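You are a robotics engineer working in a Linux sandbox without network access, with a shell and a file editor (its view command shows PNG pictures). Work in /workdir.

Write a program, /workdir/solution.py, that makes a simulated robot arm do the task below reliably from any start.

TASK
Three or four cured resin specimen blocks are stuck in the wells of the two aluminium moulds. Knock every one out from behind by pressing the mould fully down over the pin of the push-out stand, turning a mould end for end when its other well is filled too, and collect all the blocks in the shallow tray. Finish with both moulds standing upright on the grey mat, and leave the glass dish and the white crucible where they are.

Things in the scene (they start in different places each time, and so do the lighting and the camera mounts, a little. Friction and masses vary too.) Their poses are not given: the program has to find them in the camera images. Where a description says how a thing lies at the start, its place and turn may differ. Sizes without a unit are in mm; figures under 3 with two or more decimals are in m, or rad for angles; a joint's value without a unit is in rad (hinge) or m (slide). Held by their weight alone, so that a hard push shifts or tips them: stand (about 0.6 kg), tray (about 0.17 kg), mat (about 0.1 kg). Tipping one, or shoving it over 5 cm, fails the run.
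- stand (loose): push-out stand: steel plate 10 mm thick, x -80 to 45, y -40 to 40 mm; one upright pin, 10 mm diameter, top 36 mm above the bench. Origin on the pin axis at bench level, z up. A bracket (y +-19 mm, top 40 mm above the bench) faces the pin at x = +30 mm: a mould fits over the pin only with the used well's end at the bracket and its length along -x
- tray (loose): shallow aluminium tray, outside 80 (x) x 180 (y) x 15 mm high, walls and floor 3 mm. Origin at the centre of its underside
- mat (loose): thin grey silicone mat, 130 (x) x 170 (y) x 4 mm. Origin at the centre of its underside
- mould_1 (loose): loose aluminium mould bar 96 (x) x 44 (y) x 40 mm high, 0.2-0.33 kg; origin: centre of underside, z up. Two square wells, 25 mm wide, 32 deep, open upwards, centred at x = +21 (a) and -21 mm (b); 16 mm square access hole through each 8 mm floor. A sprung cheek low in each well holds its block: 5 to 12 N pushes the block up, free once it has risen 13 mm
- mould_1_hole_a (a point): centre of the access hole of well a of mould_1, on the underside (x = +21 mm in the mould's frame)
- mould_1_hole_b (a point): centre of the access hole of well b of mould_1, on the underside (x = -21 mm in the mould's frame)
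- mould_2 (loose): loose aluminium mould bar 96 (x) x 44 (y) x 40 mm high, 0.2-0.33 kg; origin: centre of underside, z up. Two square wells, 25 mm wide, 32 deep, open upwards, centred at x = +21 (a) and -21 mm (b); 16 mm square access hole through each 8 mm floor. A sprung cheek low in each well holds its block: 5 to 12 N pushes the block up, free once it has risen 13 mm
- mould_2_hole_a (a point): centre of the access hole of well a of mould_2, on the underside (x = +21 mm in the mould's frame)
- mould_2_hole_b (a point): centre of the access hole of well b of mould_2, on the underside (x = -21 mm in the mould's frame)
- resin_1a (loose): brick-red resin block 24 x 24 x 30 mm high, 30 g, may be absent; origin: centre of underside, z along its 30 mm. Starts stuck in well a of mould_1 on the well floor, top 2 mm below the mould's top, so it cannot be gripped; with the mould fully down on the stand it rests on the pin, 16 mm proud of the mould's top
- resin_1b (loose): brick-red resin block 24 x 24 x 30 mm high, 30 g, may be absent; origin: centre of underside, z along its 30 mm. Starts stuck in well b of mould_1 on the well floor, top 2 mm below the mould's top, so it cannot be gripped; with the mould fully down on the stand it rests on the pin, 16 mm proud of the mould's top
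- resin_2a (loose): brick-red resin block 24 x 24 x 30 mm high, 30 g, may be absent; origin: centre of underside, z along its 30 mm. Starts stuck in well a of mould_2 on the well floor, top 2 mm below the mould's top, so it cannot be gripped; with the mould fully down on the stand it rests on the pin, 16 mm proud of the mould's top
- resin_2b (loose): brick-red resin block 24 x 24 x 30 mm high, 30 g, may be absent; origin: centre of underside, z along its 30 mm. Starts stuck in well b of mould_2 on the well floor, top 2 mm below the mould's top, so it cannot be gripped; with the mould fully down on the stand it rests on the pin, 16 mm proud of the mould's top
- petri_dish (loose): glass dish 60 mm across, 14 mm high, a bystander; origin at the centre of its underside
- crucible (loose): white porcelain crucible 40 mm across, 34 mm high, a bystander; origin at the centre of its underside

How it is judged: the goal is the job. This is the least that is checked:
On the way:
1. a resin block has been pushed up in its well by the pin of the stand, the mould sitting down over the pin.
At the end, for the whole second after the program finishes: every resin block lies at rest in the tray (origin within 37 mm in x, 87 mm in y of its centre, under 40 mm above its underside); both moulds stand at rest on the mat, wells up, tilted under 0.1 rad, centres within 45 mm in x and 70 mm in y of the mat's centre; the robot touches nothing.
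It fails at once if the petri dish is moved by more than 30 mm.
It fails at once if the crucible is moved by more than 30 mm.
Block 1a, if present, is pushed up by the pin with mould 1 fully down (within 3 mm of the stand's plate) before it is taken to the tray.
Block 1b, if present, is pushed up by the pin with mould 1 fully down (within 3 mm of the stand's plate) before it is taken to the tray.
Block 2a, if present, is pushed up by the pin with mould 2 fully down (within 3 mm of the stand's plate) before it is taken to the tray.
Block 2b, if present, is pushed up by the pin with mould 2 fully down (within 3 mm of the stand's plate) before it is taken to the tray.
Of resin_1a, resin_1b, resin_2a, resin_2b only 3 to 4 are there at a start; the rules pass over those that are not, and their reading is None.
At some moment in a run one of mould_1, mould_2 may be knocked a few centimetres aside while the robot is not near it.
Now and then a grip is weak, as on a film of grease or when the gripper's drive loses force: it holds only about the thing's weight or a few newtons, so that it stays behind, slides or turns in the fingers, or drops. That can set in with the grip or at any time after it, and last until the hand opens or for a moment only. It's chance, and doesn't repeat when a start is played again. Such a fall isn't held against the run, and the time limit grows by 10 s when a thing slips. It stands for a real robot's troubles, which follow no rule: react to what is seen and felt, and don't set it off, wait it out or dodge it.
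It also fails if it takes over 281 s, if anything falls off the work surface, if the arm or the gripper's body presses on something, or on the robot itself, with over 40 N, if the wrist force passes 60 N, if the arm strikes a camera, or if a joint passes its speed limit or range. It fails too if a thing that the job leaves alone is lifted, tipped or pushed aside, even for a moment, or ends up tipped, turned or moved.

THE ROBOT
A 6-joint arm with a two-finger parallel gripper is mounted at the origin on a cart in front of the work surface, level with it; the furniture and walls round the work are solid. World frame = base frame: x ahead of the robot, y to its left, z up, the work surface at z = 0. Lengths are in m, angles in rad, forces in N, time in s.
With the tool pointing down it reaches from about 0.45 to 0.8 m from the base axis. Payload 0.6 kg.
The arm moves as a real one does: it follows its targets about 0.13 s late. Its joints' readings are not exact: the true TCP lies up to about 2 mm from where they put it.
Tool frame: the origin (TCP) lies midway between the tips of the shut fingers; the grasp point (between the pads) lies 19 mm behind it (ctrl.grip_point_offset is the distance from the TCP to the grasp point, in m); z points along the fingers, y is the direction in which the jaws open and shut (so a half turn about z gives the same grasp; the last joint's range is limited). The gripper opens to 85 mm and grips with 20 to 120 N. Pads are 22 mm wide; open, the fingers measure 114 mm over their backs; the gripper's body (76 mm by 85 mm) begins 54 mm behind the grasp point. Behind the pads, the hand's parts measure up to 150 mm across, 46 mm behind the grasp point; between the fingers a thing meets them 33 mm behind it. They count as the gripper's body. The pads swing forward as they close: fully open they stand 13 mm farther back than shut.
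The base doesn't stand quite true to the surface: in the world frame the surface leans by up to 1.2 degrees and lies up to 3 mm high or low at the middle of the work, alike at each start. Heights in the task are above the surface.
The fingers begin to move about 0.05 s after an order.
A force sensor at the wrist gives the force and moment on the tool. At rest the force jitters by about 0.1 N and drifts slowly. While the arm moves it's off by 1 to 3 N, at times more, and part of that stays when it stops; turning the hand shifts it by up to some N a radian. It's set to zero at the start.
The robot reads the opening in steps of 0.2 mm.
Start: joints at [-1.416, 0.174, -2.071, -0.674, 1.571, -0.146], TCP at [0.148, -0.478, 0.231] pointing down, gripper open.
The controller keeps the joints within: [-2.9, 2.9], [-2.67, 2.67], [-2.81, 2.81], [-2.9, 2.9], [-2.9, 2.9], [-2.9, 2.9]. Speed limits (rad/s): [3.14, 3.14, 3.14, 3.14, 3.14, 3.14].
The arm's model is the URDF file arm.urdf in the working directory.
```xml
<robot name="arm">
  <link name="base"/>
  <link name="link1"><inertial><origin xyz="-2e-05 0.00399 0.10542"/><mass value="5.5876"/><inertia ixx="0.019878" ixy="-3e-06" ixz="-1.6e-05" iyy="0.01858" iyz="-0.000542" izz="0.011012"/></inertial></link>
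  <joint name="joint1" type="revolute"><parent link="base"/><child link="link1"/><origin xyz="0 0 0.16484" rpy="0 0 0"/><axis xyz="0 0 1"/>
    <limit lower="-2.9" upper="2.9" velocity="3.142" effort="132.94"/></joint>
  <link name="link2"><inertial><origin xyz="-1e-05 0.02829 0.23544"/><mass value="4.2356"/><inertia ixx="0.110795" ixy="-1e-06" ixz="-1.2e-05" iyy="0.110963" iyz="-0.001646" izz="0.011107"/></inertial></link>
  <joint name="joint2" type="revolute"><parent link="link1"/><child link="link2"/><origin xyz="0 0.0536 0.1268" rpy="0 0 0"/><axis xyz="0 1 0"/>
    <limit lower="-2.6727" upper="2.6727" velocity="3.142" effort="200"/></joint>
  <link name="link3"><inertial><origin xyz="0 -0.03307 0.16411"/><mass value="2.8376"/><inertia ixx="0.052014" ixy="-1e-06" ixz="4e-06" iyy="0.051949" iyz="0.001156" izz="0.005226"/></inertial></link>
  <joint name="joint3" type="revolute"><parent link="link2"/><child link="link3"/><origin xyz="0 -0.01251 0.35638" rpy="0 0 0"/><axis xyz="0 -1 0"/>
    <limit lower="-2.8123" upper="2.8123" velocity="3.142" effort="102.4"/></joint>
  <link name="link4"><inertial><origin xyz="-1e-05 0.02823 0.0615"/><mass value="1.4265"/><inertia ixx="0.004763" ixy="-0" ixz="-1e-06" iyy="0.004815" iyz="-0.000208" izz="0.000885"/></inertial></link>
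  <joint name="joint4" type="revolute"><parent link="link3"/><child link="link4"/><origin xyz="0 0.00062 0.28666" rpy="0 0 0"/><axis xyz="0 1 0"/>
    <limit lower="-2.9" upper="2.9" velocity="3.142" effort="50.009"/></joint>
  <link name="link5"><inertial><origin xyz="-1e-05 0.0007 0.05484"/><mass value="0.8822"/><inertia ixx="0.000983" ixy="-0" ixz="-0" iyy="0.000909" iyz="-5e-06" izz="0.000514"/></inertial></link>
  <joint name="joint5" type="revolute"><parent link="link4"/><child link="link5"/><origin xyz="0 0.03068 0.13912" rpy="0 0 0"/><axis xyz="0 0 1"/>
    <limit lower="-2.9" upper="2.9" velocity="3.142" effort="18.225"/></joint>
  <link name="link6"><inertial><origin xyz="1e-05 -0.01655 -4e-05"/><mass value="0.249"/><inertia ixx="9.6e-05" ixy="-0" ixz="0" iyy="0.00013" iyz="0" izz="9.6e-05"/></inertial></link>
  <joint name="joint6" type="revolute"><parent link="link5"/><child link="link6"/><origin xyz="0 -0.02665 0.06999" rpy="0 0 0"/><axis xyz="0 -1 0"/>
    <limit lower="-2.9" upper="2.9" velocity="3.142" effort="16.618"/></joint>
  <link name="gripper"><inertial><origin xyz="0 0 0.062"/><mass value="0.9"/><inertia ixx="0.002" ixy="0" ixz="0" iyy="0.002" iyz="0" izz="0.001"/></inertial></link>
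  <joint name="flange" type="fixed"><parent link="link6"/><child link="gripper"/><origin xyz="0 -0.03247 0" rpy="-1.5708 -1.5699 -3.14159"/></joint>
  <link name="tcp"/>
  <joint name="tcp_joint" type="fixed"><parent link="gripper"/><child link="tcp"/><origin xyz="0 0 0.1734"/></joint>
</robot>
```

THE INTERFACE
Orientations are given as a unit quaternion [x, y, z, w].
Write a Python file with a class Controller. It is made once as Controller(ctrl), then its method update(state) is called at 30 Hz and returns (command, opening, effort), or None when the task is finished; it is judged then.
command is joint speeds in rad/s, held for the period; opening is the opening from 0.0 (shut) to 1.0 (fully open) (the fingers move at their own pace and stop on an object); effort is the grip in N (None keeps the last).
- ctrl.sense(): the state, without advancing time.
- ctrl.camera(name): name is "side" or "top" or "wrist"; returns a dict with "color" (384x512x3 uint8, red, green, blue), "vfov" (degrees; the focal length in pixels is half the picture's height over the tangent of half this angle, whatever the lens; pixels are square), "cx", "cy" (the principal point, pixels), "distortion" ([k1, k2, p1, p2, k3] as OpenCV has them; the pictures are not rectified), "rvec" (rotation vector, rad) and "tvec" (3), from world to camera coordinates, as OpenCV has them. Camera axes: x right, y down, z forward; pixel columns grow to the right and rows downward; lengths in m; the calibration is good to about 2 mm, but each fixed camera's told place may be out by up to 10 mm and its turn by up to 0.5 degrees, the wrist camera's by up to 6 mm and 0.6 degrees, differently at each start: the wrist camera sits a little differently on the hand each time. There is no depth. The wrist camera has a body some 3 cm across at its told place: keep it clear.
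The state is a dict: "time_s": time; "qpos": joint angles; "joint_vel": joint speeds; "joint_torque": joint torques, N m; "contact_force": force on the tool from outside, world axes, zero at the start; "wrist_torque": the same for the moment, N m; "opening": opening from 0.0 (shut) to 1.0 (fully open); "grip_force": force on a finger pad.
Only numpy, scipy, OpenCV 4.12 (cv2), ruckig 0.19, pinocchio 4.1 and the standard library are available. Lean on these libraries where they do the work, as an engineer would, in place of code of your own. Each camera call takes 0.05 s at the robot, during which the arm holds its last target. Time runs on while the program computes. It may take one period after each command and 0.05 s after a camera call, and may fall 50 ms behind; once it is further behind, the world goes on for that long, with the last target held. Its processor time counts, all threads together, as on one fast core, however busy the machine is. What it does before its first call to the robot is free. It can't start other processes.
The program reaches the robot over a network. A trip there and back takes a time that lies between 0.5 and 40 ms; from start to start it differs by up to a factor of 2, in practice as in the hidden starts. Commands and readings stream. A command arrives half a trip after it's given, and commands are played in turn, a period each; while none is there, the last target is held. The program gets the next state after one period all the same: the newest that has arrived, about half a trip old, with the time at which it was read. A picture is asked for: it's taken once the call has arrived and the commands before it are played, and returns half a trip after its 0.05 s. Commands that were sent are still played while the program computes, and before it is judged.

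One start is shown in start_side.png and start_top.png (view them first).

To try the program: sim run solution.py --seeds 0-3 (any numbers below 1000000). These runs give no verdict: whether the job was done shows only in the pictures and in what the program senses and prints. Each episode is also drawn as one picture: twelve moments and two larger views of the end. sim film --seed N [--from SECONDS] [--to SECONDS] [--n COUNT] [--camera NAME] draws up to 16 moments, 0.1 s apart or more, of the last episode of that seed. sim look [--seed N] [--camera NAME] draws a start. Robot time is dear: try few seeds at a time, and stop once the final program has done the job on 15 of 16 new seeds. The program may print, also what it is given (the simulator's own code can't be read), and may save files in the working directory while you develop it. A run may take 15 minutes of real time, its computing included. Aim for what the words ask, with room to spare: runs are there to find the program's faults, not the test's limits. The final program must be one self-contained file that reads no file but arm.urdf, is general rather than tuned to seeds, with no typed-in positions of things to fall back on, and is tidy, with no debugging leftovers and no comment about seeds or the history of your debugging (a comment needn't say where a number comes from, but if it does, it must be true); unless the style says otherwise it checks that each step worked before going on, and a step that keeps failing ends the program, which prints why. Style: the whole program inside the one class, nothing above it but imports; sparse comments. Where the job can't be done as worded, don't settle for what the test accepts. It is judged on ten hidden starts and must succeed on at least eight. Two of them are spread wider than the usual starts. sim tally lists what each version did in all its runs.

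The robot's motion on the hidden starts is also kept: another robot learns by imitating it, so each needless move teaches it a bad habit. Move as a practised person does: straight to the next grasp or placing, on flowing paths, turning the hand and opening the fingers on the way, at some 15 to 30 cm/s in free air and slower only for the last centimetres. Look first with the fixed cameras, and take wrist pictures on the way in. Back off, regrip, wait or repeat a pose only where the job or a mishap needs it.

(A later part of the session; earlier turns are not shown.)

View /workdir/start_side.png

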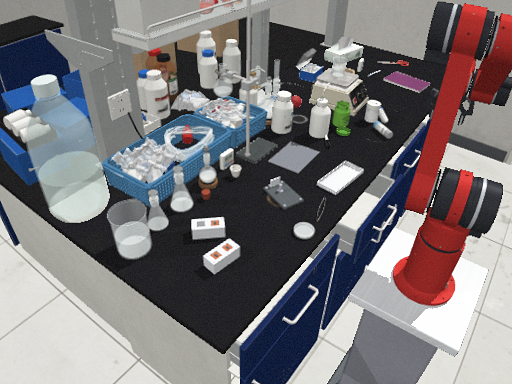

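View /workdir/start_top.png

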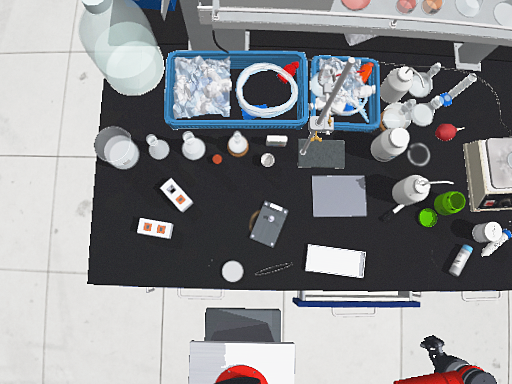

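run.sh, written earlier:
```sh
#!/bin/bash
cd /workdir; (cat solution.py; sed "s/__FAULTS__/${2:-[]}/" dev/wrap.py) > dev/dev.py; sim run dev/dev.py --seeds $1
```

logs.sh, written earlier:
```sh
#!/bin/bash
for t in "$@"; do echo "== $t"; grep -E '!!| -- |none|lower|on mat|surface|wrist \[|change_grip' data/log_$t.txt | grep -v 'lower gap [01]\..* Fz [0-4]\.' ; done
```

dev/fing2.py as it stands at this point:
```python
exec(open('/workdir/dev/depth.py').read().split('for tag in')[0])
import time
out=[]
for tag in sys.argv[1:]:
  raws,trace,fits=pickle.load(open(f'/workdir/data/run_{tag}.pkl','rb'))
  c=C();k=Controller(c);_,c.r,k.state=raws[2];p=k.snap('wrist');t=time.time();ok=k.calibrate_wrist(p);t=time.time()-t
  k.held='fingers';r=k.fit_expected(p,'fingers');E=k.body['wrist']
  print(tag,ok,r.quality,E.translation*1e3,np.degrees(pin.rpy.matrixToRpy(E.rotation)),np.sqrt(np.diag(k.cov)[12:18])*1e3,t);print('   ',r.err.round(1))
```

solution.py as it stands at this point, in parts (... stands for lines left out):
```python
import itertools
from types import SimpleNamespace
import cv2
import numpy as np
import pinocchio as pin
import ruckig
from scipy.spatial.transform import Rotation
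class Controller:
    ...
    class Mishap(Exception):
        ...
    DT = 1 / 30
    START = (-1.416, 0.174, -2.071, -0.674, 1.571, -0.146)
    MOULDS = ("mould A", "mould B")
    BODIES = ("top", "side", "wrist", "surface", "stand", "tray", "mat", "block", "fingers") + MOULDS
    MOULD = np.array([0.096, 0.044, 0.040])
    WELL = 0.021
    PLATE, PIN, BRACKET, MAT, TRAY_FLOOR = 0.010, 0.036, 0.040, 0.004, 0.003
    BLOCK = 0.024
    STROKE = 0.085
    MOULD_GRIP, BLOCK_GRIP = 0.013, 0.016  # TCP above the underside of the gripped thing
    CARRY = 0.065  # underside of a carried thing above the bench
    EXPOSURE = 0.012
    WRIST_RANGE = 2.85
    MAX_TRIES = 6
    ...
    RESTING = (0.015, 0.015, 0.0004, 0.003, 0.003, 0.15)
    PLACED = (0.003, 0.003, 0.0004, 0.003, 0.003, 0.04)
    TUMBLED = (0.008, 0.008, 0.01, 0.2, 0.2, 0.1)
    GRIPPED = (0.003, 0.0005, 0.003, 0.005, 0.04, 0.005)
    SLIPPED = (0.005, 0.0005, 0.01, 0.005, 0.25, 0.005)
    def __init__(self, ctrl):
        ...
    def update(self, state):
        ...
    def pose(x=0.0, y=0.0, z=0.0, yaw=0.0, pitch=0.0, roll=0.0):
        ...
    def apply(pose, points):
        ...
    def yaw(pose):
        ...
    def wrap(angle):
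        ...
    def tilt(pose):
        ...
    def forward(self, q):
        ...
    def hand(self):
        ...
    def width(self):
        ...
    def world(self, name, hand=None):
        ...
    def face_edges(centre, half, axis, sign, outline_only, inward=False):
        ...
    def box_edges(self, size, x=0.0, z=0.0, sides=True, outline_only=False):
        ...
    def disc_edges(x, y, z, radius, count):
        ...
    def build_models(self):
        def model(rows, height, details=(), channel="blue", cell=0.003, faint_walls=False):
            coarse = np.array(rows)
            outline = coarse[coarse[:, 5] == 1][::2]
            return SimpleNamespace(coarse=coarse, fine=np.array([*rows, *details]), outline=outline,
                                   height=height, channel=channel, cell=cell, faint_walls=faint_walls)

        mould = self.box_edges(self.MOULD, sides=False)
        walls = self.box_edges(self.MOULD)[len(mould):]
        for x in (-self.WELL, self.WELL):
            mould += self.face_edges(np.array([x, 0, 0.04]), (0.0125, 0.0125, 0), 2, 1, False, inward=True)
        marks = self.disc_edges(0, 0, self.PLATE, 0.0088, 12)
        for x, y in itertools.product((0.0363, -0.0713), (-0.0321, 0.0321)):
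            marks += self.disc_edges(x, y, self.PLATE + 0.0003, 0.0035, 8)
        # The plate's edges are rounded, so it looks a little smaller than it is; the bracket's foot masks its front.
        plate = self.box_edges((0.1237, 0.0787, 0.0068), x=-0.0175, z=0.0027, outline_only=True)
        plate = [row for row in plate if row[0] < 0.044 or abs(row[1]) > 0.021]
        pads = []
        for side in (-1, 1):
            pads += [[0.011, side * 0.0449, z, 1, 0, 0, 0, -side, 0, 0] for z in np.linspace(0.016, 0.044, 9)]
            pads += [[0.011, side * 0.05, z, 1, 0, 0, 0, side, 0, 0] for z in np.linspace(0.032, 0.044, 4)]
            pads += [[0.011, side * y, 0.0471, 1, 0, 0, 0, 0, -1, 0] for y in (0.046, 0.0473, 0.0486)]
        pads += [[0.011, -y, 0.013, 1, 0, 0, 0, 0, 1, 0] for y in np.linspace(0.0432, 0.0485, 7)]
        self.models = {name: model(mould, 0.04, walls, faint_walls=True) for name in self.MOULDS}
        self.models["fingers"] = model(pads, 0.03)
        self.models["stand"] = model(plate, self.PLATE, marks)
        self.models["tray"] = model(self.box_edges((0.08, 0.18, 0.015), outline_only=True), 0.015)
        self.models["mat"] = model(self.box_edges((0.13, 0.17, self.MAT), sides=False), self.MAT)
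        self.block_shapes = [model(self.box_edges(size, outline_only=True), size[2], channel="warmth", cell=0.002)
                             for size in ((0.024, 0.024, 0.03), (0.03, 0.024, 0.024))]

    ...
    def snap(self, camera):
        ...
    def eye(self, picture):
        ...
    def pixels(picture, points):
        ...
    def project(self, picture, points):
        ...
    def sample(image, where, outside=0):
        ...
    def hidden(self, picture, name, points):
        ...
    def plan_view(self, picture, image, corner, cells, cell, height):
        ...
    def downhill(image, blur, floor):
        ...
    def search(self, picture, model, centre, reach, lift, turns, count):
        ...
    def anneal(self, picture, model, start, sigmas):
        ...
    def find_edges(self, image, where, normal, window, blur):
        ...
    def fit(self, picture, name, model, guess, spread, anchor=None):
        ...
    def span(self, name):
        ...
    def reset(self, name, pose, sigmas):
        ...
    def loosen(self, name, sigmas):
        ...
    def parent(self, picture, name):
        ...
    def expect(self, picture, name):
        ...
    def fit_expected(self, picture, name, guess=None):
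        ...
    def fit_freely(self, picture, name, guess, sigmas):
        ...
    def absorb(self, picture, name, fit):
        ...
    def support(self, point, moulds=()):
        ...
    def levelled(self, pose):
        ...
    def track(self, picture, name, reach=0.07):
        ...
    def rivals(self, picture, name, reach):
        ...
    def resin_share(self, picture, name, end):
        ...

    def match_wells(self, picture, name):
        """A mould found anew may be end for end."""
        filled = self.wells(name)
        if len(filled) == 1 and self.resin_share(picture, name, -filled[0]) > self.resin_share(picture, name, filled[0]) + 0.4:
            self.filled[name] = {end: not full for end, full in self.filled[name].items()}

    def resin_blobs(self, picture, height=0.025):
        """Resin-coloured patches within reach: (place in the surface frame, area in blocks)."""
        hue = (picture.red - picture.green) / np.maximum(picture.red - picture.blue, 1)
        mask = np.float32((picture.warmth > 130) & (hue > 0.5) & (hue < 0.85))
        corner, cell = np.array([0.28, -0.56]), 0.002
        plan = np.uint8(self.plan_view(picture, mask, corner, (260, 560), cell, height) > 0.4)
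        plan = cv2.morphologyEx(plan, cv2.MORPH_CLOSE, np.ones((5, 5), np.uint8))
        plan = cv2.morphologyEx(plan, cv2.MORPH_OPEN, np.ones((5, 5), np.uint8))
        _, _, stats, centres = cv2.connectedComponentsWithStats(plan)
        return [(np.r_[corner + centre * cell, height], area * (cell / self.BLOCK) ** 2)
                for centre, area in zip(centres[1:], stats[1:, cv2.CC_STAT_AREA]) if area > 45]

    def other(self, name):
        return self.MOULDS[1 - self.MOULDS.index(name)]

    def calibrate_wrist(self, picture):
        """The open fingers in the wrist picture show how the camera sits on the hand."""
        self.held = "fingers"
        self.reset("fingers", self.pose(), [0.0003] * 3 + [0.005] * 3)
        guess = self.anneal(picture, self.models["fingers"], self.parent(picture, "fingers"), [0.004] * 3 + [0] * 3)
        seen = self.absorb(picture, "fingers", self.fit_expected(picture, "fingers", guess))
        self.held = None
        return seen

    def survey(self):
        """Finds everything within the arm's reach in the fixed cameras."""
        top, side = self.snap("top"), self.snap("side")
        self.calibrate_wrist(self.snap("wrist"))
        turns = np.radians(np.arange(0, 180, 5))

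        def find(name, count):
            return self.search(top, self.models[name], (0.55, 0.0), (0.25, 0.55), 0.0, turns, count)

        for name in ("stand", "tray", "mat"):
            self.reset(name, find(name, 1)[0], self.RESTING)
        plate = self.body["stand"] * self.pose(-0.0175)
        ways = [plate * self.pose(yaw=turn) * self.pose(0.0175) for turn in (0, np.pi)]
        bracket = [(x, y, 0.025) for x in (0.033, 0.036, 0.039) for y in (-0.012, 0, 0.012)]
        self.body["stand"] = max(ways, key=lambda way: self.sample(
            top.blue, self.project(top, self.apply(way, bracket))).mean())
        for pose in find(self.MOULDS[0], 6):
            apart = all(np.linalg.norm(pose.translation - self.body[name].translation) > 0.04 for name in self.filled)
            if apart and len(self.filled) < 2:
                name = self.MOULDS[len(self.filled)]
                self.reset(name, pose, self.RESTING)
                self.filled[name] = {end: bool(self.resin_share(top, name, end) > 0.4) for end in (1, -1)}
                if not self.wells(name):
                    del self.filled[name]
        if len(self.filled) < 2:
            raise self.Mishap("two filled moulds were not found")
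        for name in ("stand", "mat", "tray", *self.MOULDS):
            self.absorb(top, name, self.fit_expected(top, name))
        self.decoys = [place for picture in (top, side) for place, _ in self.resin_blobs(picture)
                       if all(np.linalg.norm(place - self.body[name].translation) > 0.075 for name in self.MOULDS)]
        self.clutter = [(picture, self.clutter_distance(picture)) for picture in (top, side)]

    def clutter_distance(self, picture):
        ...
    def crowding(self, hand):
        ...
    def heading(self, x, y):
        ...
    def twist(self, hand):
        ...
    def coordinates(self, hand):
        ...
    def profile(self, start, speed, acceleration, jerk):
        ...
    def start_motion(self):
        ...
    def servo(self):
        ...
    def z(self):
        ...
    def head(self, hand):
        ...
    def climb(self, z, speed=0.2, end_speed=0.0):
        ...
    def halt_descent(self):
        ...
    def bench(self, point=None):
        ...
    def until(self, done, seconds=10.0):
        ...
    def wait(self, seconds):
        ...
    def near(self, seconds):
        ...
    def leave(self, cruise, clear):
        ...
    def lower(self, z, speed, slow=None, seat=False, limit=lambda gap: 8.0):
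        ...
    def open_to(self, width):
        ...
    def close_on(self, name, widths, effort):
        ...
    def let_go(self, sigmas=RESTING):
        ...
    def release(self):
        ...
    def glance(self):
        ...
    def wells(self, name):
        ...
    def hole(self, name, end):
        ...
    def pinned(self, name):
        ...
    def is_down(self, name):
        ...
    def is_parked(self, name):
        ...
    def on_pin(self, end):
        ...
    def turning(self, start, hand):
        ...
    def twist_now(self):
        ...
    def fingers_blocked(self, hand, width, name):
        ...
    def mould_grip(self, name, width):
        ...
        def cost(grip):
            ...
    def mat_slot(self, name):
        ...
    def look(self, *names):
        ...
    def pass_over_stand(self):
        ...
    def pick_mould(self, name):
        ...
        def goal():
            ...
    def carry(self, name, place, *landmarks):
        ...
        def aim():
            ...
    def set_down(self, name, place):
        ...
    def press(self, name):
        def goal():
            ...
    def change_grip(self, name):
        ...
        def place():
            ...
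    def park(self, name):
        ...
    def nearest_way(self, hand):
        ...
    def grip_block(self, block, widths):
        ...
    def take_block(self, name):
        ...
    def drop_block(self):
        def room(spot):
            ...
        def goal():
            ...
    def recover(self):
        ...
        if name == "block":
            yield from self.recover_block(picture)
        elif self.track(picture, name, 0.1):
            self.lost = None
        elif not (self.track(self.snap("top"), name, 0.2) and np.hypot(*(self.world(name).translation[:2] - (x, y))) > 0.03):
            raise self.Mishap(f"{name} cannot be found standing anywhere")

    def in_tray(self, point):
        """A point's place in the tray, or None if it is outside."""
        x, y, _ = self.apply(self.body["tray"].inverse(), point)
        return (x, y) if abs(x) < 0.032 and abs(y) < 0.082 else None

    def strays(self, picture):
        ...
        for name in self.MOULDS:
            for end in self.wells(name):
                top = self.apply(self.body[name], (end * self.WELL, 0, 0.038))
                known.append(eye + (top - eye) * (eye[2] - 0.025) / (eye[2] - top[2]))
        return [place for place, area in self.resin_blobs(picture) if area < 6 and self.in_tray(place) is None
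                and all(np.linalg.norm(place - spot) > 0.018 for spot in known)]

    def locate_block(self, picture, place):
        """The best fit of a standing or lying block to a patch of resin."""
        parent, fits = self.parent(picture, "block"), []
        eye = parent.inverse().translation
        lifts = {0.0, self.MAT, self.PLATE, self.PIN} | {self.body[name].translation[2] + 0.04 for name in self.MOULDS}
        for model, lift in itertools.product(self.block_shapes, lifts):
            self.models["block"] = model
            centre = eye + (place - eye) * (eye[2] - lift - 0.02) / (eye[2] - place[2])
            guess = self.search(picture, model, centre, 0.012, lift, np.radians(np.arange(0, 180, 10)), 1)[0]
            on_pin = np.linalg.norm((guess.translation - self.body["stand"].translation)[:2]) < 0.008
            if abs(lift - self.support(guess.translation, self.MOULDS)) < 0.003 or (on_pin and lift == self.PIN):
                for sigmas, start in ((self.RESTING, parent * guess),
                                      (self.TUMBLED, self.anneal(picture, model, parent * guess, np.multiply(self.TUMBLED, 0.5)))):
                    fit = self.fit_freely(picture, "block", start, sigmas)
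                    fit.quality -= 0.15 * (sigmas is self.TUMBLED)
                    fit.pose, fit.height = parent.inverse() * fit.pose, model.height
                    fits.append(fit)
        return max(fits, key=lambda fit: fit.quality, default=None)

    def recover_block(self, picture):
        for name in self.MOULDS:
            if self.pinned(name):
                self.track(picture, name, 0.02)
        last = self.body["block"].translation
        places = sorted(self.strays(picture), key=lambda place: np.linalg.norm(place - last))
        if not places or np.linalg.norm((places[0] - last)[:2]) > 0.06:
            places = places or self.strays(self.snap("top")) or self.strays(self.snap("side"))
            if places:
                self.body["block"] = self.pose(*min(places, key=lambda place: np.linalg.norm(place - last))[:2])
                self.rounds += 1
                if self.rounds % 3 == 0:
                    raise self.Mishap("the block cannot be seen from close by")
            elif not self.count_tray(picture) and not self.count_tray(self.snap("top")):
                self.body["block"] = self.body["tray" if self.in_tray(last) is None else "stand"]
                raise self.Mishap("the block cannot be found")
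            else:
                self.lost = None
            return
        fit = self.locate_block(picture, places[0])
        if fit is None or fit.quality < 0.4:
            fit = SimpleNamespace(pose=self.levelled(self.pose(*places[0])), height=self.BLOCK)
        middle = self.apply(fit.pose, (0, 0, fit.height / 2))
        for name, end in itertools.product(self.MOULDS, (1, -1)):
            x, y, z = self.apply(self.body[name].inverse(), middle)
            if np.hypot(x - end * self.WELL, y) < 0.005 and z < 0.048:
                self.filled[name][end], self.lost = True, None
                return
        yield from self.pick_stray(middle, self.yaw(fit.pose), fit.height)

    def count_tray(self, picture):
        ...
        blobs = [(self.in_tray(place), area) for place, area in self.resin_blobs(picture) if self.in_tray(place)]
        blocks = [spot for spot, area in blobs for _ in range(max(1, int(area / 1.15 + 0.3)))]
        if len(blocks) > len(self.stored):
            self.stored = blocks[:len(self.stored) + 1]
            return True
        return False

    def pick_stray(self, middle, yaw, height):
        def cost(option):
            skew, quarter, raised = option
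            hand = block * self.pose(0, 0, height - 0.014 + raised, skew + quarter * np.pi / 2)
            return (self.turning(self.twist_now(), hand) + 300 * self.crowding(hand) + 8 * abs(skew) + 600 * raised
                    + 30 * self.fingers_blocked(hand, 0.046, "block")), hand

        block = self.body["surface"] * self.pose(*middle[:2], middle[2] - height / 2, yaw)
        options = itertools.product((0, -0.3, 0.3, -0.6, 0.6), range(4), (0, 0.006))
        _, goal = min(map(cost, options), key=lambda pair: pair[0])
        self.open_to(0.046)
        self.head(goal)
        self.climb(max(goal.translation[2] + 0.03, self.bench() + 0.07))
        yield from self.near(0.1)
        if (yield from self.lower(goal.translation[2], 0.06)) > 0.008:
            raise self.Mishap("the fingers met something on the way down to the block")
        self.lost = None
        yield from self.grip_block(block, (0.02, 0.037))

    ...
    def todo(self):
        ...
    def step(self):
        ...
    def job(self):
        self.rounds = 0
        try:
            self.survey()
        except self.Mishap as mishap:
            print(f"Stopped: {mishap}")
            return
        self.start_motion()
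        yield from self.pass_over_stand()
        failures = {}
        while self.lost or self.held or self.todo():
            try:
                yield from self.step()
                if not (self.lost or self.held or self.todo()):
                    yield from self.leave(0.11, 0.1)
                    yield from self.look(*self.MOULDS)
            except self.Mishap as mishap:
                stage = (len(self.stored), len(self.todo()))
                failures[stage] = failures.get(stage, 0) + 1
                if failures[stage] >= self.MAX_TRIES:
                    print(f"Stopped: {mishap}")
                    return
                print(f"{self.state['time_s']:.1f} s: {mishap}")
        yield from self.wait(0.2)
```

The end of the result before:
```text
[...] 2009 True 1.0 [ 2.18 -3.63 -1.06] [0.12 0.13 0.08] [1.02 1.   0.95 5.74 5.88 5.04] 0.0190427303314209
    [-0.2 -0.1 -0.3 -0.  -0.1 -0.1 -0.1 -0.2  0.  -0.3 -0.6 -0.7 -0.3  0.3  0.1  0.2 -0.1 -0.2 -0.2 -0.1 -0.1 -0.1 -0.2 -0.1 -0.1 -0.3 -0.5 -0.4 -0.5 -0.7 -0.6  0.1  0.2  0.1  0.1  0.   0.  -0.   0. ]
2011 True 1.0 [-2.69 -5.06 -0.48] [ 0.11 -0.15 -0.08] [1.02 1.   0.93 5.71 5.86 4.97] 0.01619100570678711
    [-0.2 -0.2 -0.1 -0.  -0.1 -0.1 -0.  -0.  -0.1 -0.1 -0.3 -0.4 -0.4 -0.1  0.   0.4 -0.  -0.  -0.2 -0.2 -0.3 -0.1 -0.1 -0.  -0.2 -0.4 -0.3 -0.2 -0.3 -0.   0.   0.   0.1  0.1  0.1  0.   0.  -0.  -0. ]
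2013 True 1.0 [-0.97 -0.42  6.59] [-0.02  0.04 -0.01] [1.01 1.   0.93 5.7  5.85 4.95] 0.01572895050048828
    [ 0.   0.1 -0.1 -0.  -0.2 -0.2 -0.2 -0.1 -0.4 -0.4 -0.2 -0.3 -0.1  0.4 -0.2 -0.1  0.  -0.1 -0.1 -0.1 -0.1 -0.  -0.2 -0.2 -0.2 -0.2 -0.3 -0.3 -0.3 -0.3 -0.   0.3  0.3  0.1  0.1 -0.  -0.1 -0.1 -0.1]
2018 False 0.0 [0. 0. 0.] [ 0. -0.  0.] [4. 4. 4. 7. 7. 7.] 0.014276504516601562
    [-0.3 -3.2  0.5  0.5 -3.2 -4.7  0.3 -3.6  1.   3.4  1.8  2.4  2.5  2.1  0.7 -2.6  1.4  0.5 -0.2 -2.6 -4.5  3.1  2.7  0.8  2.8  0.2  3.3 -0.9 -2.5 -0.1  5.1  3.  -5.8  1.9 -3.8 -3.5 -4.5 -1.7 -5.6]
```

```bash
cd /workdir; python - <<'E'
exec(open('/workdir/dev/ed.py').read())
between('        guess = self.anneal(picture, self.models["fingers"]','    def survey(','''        guesses = [self.parent(picture, "fingers") * self.pose(*shift)
                   for shift in itertools.product((0, -0.0045, 0.0045), repeat=3)]
        fit = max((self.fit_expected(picture, "fingers", guess) for guess in guesses), key=lambda fit: fit.quality)
        seen = self.absorb(picture, "fingers", self.fit_expected(picture, "fingers", fit.pose))
        self.held = None
        return seen

''')
rep('''        self.calibrate_wrist(self.snap("wrist"))
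''','''        if not self.calibrate_wrist(self.snap("wrist")):
            print("The fingers were not recognised; going on with the wrist camera's told place")
''')
between('    def locate_block(','    def recover_block(','''    def locate_block(self, picture, place):
        """The pose and height of a standing or lying block that best explains a patch of resin."""
        parent, fits = self.parent(picture, "block"), []
        eye = parent.inverse().translation
        for lift in sorted({0.0, self.MAT, self.PLATE, self.PIN, *(self.body[name].translation[2] + 0.04 for name in self.MOULDS)}):
            centre = eye + (place - eye) * (eye[2] - lift - 0.022) / (eye[2] - place[2])
            on_pin = np.linalg.norm((centre - self.body["stand"].translation)[:2]) < 0.01
            if abs(lift - self.support(centre, self.MOULDS)) > 0.003 and not (on_pin and lift == self.PIN):
                continue
            fits.append((0.3 + lift, self.pose(*centre[:2], lift), self.BLOCK))
            for model in self.block_shapes:
                self.models["block"] = model
                guess = parent * self.search(picture, model, centre, 0.012, lift, np.radians(np.arange(0, 180, 10)), 1)[0]
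                tumbled = self.anneal(picture, model, guess, np.multiply(self.TUMBLED, 0.5))
                for start, sigmas, doubt in ((guess, self.RESTING, 0.0), (tumbled, self.TUMBLED, 0.2)):
                    fit = self.fit_freely(picture, "block", start, sigmas)
                    fits.append((fit.quality - doubt, parent.inverse() * fit.pose, model.height))
        return max(fits, key=lambda fit: fit[0], default=(0, self.pose(*place[:2], self.PLATE), self.BLOCK))[1:]

''')
between('        fit = self.locate_block(picture, places[0])','        for name, end in itertools.product(self.MOULDS, (1, -1)):','''        pose, height = self.locate_block(picture, places[0])
        middle = self.apply(pose, (0, 0, height / 2))
''')
rep("self.pick_stray(middle, self.yaw(fit.pose), fit.height)","self.pick_stray(middle, self.yaw(pose), height)")
save()
E
python dev/fing2.py 1903 2009 2011 2013 2018 | grep -v '^  '
cat > dev/blk.py <<'E'
exec(open('/workdir/dev/depth.py').read().split('for tag in')[0])
tag=sys.argv[1];raws,trace,fits=pickle.load(open(f'/workdir/data/run_{tag}.pkl','rb'))
c=C();k=Controller(c);_,c.r,k.state=raws[2];k.snap('wrist');k.decoys=[]
ff=k.fit_freely
def g(p,n,s,sg):
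    r=ff(p,n,s,sg);T=k.parent(p,n).inverse()*r.pose;print('     ',k.models['block'].height,round(r.quality,2),r.count,T.translation*1e3,np.degrees(pin.rpy.matrixToRpy(T.rotation)));return r
k.fit_freely=g
for i in map(int,sys.argv[2:]):
    b,cov,held,filled=[f for f in fits if f[0]<=i][-1][5]
    n,c.r,k.state=raws[i];p=k.snap(n);k.body={**k.body,**{a:pin.SE3(v) for a,v in b.items()}};k.held=None;k.filled=filled
    print(i,[(a*1e3,round(b,2)) for a,b in k.resin_blobs(p)],'stand',k.body['stand'].translation*1e3)
    for s in k.strays(p):
        T,h=k.locate_block(p,s);print('  ->',T.translation*1e3,h)
E
python dev/blk.py 2011 10 11; python dev/blk.py 1903 21 13
```

```text
1903 True 1.0 [-2.02 -5.09  0.83] [ 0.11 -0.09 -0.14] [1.02 1.   0.93 5.72 5.88 5.  ] 0.0443720817565918
2009 True 1.0 [ 2.18 -3.63 -1.06] [0.12 0.13 0.08] [1.02 1.   0.95 5.74 5.88 5.04] 0.04528665542602539
2011 True 1.0 [-2.69 -5.06 -0.48] [ 0.11 -0.15 -0.08] [1.02 1.   0.93 5.71 5.86 4.97] 0.04239320755004883
2013 True 1.0 [-0.97 -0.42  6.59] [-0.02  0.04 -0.01] [1.01 1.   0.93 5.7  5.85 4.95] 0.043554067611694336
2018 False 0.0 [0. 0. 0.] [ 0. -0.  0.] [4. 4. 4. 7. 7. 7.] 0.04525279998779297
10 [(array([567.71, -13.54,  25.  ]), np.float64(1.7))] stand [581.35 -13.    -0.21]
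      0.03 0.75 24 [579.73 -13.6   31.79] [-0.04 -0.03  3.4 ]
      0.03 0.75 22 [575.76 -14.15  29.99] [-0.73  7.    3.64]
      0.024 0.69 22 [581.96 -13.4   36.03] [-0.05 -0.    3.45]
      0.024 0.0 9 [573.42 -11.6   31.6 ] [ 6.37 14.49  2.11]
      0.03 0.25 30 [587.4  -12.86  48.99] [ 0.   -0.01  2.52]
      0.03 0.75 24 [575.51 -13.99  30.03] [-0.39  7.53  3.56]
      0.024 0.21 30 [587.62 -13.16  48.65] [ 0.01 -0.01  2.08]
      0.024 0.0 18 [576.77 -13.1   42.55] [ 2.04 14.93  2.33]
  -> [579.73 -13.6   31.79] 0.03
11 [(array([585.26, -29.04,  25.  ]), np.float64(1.72)), (array([728.59,  59.79,  25.  ]), np.float64(3.53))] stand [586.43 -14.18  -0.33]
      0.03 0.75 24 [585.98 -16.1   32.1 ] [-0.    0.04  4.31]
      0.03 0.75 20 [585.1  -20.6   30.16] [-7.82  2.21  3.96]
      0.024 0.69 22 [585.72 -14.01  36.11] [ 0.06  0.01 94.17]
      0.024 0.0 8 [587.17 -26.88  27.61] [-4.72 20.07 95.02]
      0.03 0.21 30 [585.97  -8.14  48.9 ] [-0.08 -0.03 97.15]
      0.03 0.75 28 [585.95 -21.57  30.89] [ 0.8  10.56 94.38]
      0.024 0.25 30 [585.71  -8.1   48.61] [-0.1  -0.03 96.08]
      0.024 0.0 17 [587.36 -20.01  39.79] [-6.2  14.61 89.8 ]
  -> [585.98 -16.1   32.1 ] 0.03
      0.03 0.14 31 [735.04  53.06  -0.31] [  -0.16   -0.04 -179.3 ]
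      0.03 0.38 23 [735.27  37.64   5.46] [ 20.9   10.36 150.75]
      0.024 0.0 17 [736.21  53.61  -0.  ] [-0.  0.  0.]
      0.024 0.08 24 [740.23  49.94  -0.47] [-10.95 -16.61   8.19]
  -> [730.21  59.61   0.  ] 0.024
21 [(array([ 426.19, -242.41,   25.  ]), np.float64(1.86)), (array([465.4 , -63.12,  25.  ]), np.float64(1.1))] stand [ 506.45 -106.44   -0.25]
13 [(array([ 427.6 , -244.87,   25.  ]), np.float64(2.24))] stand [ 505.72 -106.22   -0.19]
```

```bash
cd /workdir; cat > dev/f3.py <<'E'
exec(open('/workdir/dev/depth.py').read().split('for tag in')[0])
raws,trace,fits=pickle.load(open(f'/workdir/data/run_2018.pkl','rb'))
c=C();k=Controller(c);_,c.r,k.state=raws[2];p=k.snap('wrist');k.held='fingers';k.reset("fingers", k.pose(), [0.0003] * 3 + [0.005] * 3)
import itertools
for sh in itertools.product((0,-.0045,.0045),repeat=3):
    r=k.fit_expected(p,'fingers',k.parent(p,'fingers')*k.pose(*sh));seen,J,S=k.expect(p,'fingers');o=pin.log6(r.pose*seen.inverse()).vector
    if r.quality>.3:print(sh,r.quality,o*1e3,o@np.linalg.inv(S)@o)
im=cv2.resize(cv2.merge([p.blue,p.green,p.red]).clip(0,255).astype('u1')[230:],None,fx=3,fy=3)
for u in k.pixels(p,k.apply(k.parent(p,'fingers'),k.models['fingers'].fine[:,:3])):cv2.circle(im,(int(u[0]*3),int((u[1]-230)*3)),2,(0,255,0),-1)
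cv2.imwrite('m.png',im)
E
python dev/f3.py
```

View /workdir/m.png

```text
(0, 0, 0.0045) 0.5384615384615384 [  2.08   0.39 -11.51  -0.63   5.22   8.31] 9.094897836979271
(0, -0.0045, 0) 0.5384615384615384 [ 3.75  2.91 -5.2   5.61  4.12  0.93] 3.2003753115339935
(0, -0.0045, 0.0045) 0.5384615384615384 [ 3.75  2.92 -5.21  5.63  4.1   0.79] 3.2025292142038917
(-0.0045, 0, 0) 0.38461538461538464 [ 2.35  3.01 -0.24 -1.23  0.94  0.21] 0.9535423336128571
(-0.0045, 0, -0.0045) 0.5384615384615384 [ 3.75  2.89 -5.18  5.47  4.15  0.99] 3.1804591546866825
(-0.0045, 0, 0.0045) 0.38461538461538464 [ 2.38  3.01 -0.28 -1.22  0.91  0.25] 0.9568143778630411
(-0.0045, -0.0045, 0) 0.5384615384615384 [ 3.75  2.91 -5.21  5.58  4.1   0.76] 3.200415636940532
(-0.0045, -0.0045, -0.0045) 0.5384615384615384 [ 3.74  2.93 -5.22  5.67  4.12  0.74] 3.2114713337255876
(-0.0045, -0.0045, 0.0045) 0.5384615384615384 [ 3.75  2.89 -5.19  5.44  4.13  0.91] 3.180793475836433
(-0.0045, 0.0045, 0.0045) 0.3076923076923077 [-7.99  7.23 -3.6  -3.21 -6.9   0.29] 9.05323720778327
```

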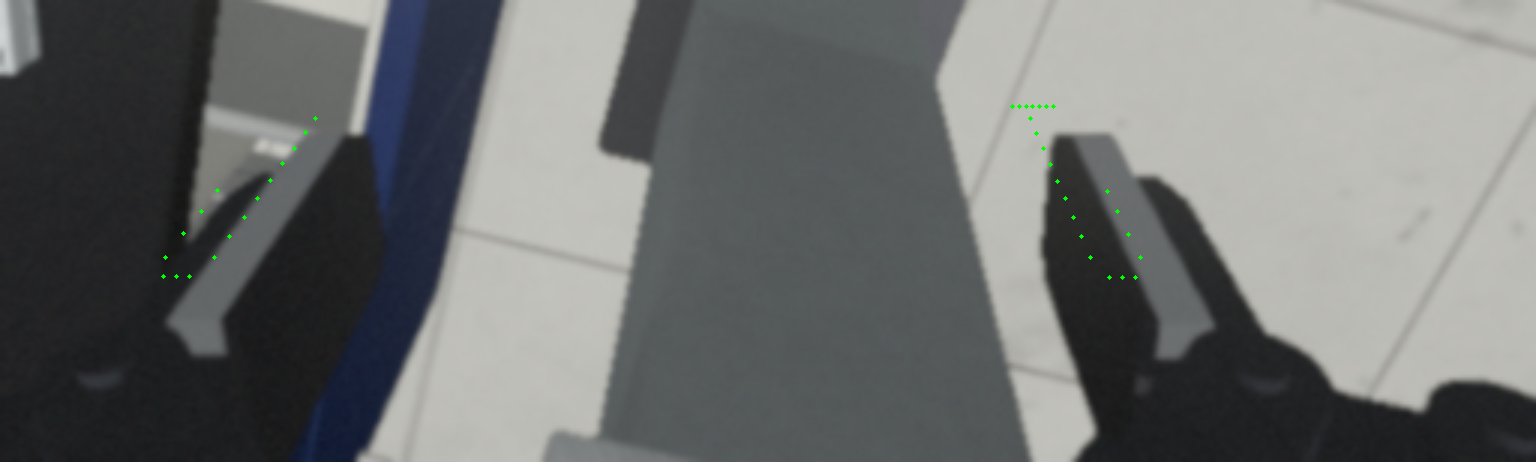

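```bash
cd /workdir; python - <<'E'
exec(open('/workdir/dev/ed.py').read())
rep('''            pads += [[0.011, side * y, 0.0471, 1, 0, 0, 0, 0, -1, 0] for y in (0.046, 0.0473, 0.0486)]
''','')
rep("np.linspace(0.0432, 0.0485, 7)","np.linspace(0.0432, 0.0485, 8)")
between('    def resin_blobs(','    def other(','''    def resin_blobs(self, picture, known=()):
        """Resin-coloured patches within reach as (place, radius), leaving out the known ones."""
        hue = (picture.red - picture.green) / np.maximum(picture.red - picture.blue, 1)
        mask = np.float32((picture.warmth > 130) & (hue > 0.5) & (hue < 0.85))
        corner, cell, height = np.array([0.28, -0.56]), 0.002, 0.02
        plan = np.uint8(self.plan_view(picture, mask, corner, (260, 560), cell, height) > 0.4)
        plan = cv2.morphologyEx(plan, cv2.MORPH_CLOSE, np.ones((5, 5), np.uint8))
        for place, radius in known:
            centre = (self.along_sight(picture, place, height)[:2] - corner) / cell
            cv2.circle(plan, tuple(int(n) for n in centre), int(radius / cell), 0, -1)
        plan = cv2.morphologyEx(plan, cv2.MORPH_OPEN, np.ones((5, 5), np.uint8))
        _, _, stats, centres = cv2.connectedComponentsWithStats(plan)
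        return [(np.r_[corner + centre * cell, height], cell * np.sqrt(area / np.pi))
                for centre, area in zip(centres[1:], stats[1:, cv2.CC_STAT_AREA]) if area > 45]

    def along_sight(self, picture, point, height):
        """Where the line of sight through a point of the surface frame is at a given height."""
        eye = (self.body["surface"].inverse() * self.eye(picture)).translation
        return eye + (point - eye) * (eye[2] - height) / (eye[2] - point[2])

''')
rep('''        self.decoys = [place for picture in (top, side) for place, _ in self.resin_blobs(picture)
                       if all(np.linalg.norm(place - self.body[name].translation) > 0.075 for name in self.MOULDS)]
''','''        self.decoys = [(place, radius + 0.015) for picture in (top, side)
                       for place, radius in self.resin_blobs(picture, self.stuck_resin())]
''')
between('    def in_tray(','    def pick_stray(','''    def stuck_resin(self):
        return [(self.apply(self.body[name], (end * self.WELL, 0, 0.038)), 0.02)
                for name in self.MOULDS for end in self.wells(name)]

    def find_block(self, picture):
        """The patch of resin nearest to the lost block's last place that nothing else explains."""
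        stored = [(self.apply(self.body["tray"], (x, y, 0.02)), 0.023) for x, y in self.stored]
        places = [place for place, radius in self.resin_blobs(picture, self.decoys + self.stuck_resin() + stored)
                  if radius < 0.024]
        distances = [np.linalg.norm(place - self.body["block"].translation) for place in places]
        return places[np.argmin(distances)] if places and min(distances) < 0.2 else None

    def locate_block(self, picture, place):
        """The pose and height of a standing or lying block that best explains a patch of resin."""
        parent, fits = self.parent(picture, "block"), []
        tops = [self.body[name].translation[2] + self.MOULD[2] for name in self.MOULDS]
        for lift in {0.0, self.MAT, self.PLATE, self.PIN, *tops}:
            centre = self.along_sight(picture, place, lift + 0.02)
            on_pin = np.linalg.norm((centre - self.body["stand"].translation)[:2]) < 0.01
            if abs(lift - self.support(centre, self.MOULDS)) > 0.002 and not (on_pin and lift == self.PIN):
                continue
            fits.append((0.3 + lift, self.pose(*centre[:2], lift), self.BLOCK))
            for model in self.block_shapes:
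                self.models["block"] = model
                guess = parent * self.search(picture, model, centre, 0.012, lift, np.radians(np.arange(0, 180, 10)), 1)[0]
                flat = self.fit_freely(picture, "block", guess, self.RESTING)
                pose = parent.inverse() * flat.pose
                fits.append((flat.quality, self.pose(*pose.translation[:2], lift, self.yaw(pose)), model.height))
                askew = self.fit_freely(picture, "block", self.anneal(
                    picture, model, guess, np.multiply(self.TUMBLED, 0.5)), self.TUMBLED)
                fits.append((askew.quality - 0.25, parent.inverse() * askew.pose, model.height))
        return max(fits, key=lambda fit: fit[0], default=(0, self.pose(*place[:2], self.PLATE), self.BLOCK))[1:]

    def recover_block(self, picture):
        for name in self.MOULDS:
            if self.pinned(name):
                self.track(picture, name, 0.02)
        place = self.find_block(picture)
        close = place is not None and np.linalg.norm((place - self.body["block"].translation)[:2]) < 0.07
        for camera in ("top", "side"):
            if place is None:
                place = self.find_block(self.snap(camera))
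        if place is None:
            self.body["block"] = self.body["stand"] if self.support(self.body["block"].translation) < self.PLATE else self.body["tray"]
            raise self.Mishap("the block cannot be found")
        x, y, _ = self.apply(self.body["tray"].inverse(), place)
        if abs(x) < 0.03 and abs(y) < 0.08:
            self.stored.append((x, y))
            self.lost = None
            return
        self.body["block"] = self.pose(*place[:2])
        if not close:
            raise self.Mishap("the block has rolled away")
        pose, height = self.locate_block(picture, place)
        middle = self.apply(pose, (0, 0, height / 2))
        for name, end in itertools.product(self.MOULDS, (1, -1)):
            x, y, z = self.apply(self.body[name].inverse(), middle)
            if np.hypot(x - end * self.WELL, y) < 0.005 and z < 0.046:
                self.filled[name][end], self.lost = True, None
                return
        yield from self.pick_stray(middle, self.yaw(pose), height)

''')
rep("        self.rounds = 0\n","")
save()
E
python dev/fing2.py 1903 2009 2011 2013 2018 | grep -v '^  '; dev/run.sh 10-12 | tee out.txt; dev/logs.sh $(grep -o 'tag [0-9]*' out.txt | cut -c5-)
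```

```text
1903 True 1.0 [-1.83 -5.25  1.29] [ 0.05 -0.1  -0.04] [1.11 1.03 1.2  6.06 5.89 6.41] 0.041004180908203125
2009 True 1.0 [ 2.13 -3.79 -0.99] [0.01 0.1  0.02] [1.1  1.03 1.25 6.06 5.9  6.42] 0.038260698318481445
2011 True 1.0 [-2.56 -5.21 -0.16] [ 0.03 -0.18 -0.02] [1.11 1.03 1.19 6.05 5.88 6.37] 0.03949546813964844
2013 True 1.0 [-1.04 -0.37  6.44] [-0.    0.06 -0.05] [1.08 1.02 1.2  5.98 5.89 6.32] 0.038552045822143555
2018 True 1.0 [-3.98 -2.14  4.68] [-0.06 -0.14 -0.04] [1.09 1.02 1.17 5.99 5.86 6.32] 0.03673696517944336
seed 10: ran (62.72 s, 0.12 s of it while the program computed)
  peaks (forces smoothed over 0.04 s; joint_speed as a share of its limit): {'wrist_N': 13.01, 'joint_speed': 0.64}
  printed:
    32.6 s: mould A slipped out of the fingers
    35.7 s: mould A slipped out of the fingers
    48.2 s: mould B did not go over the pin
    tag 2363 collected 3 slow [(0.0, 224)]
     18.44       !!reset mould B [567. 403.   0.] [ 0. -0. 10.]
     32.64       !!reset mould A [546.  91.  10.] [   0.    0. -175.]
     32.64 !!MISHAP mould A slipped out of the fingers
     35.71       !!reset mould A [545.  90.  10.] [   0.    0. -176.]
     35.71 !!MISHAP mould A slipped out of the fingers
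     48.18 !!MISHAP mould B did not go over the pin
seed 11: ran (53.46 s, 0.12 s of it while the program computed)
  peaks (forces smoothed over 0.04 s; joint_speed as a share of its limit): {'wrist_N': 21.97, 'joint_speed': 0.64}
  printed:
    tag 2367 collected 3 slow [(0.0, 213)]
     32.23       !!reset stand [589. -11.   0.] [ 0. -0.  4.]
seed 12: ran (47.55 s, 0.12 s of it while the program computed)
  peaks (forces smoothed over 0.04 s; joint_speed as a share of its limit): {'wrist_N': 8.07, 'joint_speed': 0.64}
  printed:
    tag 2364 collected 3 slow [(0.0, 204)]
     18.18       !!reset mould A [588. 426.   0.] [ 0. -0. 72.]
seed 10 drawn, picture: /workdir/pics/film_14_10.png
seed 11 drawn, picture: /workdir/pics/film_14_11.png
seed 12 drawn, picture: /workdir/pics/film_14_12.png
3 run
== 2363
  6.43       #5 wrist stand none q=0.00 n=15
  8.58    lower gap -0.2 Fz 4.9 Fxy 2.8 xyerr [ 1.1 -0.3]
 16.12 >> change_grip mould A
 18.41    lower gap 0.5 Fz 6.0 Fxy 1.6 xyerr [ 2.1 -0.1]
 18.44       #12 top mould B -- q=0.13 n=74  
 18.44       !!reset mould B [567. 403.   0.] [ 0. -0. 10.]
 25.20       #16 wrist stand -- q=0.57 n=42  
 32.64       !!reset mould A [546.  91.  10.] [   0.    0. -175.]
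 32.64 !!MISHAP mould A slipped out of the fingers
 35.71       !!reset mould A [545.  90.  10.] [   0.    0. -176.]
 35.71 !!MISHAP mould A slipped out of the fingers
 39.26       #25 wrist mat none q=0.00 n=17
 40.79    lower gap 0.2 Fz 5.6 Fxy 2.2 xyerr [ 2.  -0.5]
 46.52       #28 wrist stand none q=0.00 n=11
 47.10       #29 wrist stand -- q=1.00 n=46  
 47.10       #29 wrist stand -- q=1.00 n=46  
 47.73    lower gap 29.0 Fz 12.0 Fxy 2.7 xyerr [ 4.2 -0. ]
 48.18 !!MISHAP mould B did not go over the pin
 50.19    lower gap 0.0 Fz 5.3 Fxy 2.4 xyerr [ 1.1 -0.3]
 58.73       #38 wrist mat none q=0.00 n=18
 60.30    lower gap -0.1 Fz 4.7 Fxy 2.6 xyerr [ 1.6 -0.7]
 61.32 wrist [ 2.6 -3.5  0.1] [0.03 0.05 0.59]
 61.32 surface [ 0.  -0.   4.9] [0.56 0.43 0.  ]
 61.32 mould A on mat [ 2. 41.  4.]
 61.32 mould B on mat [-12. -53.   4.]
== 2367
  7.43    lower gap 0.2 Fz 5.5 Fxy 2.5 xyerr [ 0.6 -0.3]
 17.12    lower gap 0.4 Fz 6.6 Fxy 3.6 xyerr [ 1.7 -1. ]
 27.90    lower gap 2.1 Fz 7.2 Fxy 2.2 xyerr [ 1.  -1.4]
 31.42 >> change_grip mould A
 32.23       #22 wrist stand -- q=0.81 n=67  
 32.23       !!reset stand [589. -11.   0.] [ 0. -0.  4.]
 33.67    lower gap 0.7 Fz 6.2 Fxy 2.0 xyerr [ 2.1 -0.8]
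 40.74    lower gap 2.0 Fz 20.9 Fxy 5.9 xyerr [ 4.1 -0.8]
 40.83       #27 wrist stand -- q=0.57 n=41  
 44.77    lower gap 2.0 Fz 8.5 Fxy 3.2 xyerr [ 0.7 -1.6]
 49.52       #32 wrist mat none q=0.62 n=24
 51.02    lower gap 0.9 Fz 5.9 Fxy 2.4 xyerr [ 1.9 -1.3]
 51.05       #33 top tray -- q=0.41 n=68  
 52.05 wrist [-0.8 -3.9  1.2] [ 0.42 -0.74  0.72]
 52.05 surface [ 0.  -0.   1.3] [0.56 0.15 0.  ]
 52.05 mould A on mat [ 16. -54.   4.]
 52.05 mould B on mat [-12.  40.   4.]
== 2364
  9.21    lower gap 1.2 Fz 6.4 Fxy 2.5 xyerr [ 0.7 -0.5]
 18.15    lower gap 0.7 Fz 6.1 Fxy 2.3 xyerr [ 1.9 -1.3]
 18.18       #13 top mould A -- q=0.00 n=74  
 18.18       !!reset mould A [588. 426.   0.] [ 0. -0. 72.]
 43.63       #28 wrist mould B none q=0.00 n=2
 46.15 wrist [-0.9  0.3  7.5] [0.18 0.14 0.55]
 46.15 surface [ 0.  -0.   4.5] [0.48 0.39 0.  ]
 46.15 mould A on mat [-13.  29.   4.]
 46.15 mould B on mat [  2. -43.   4.]
```

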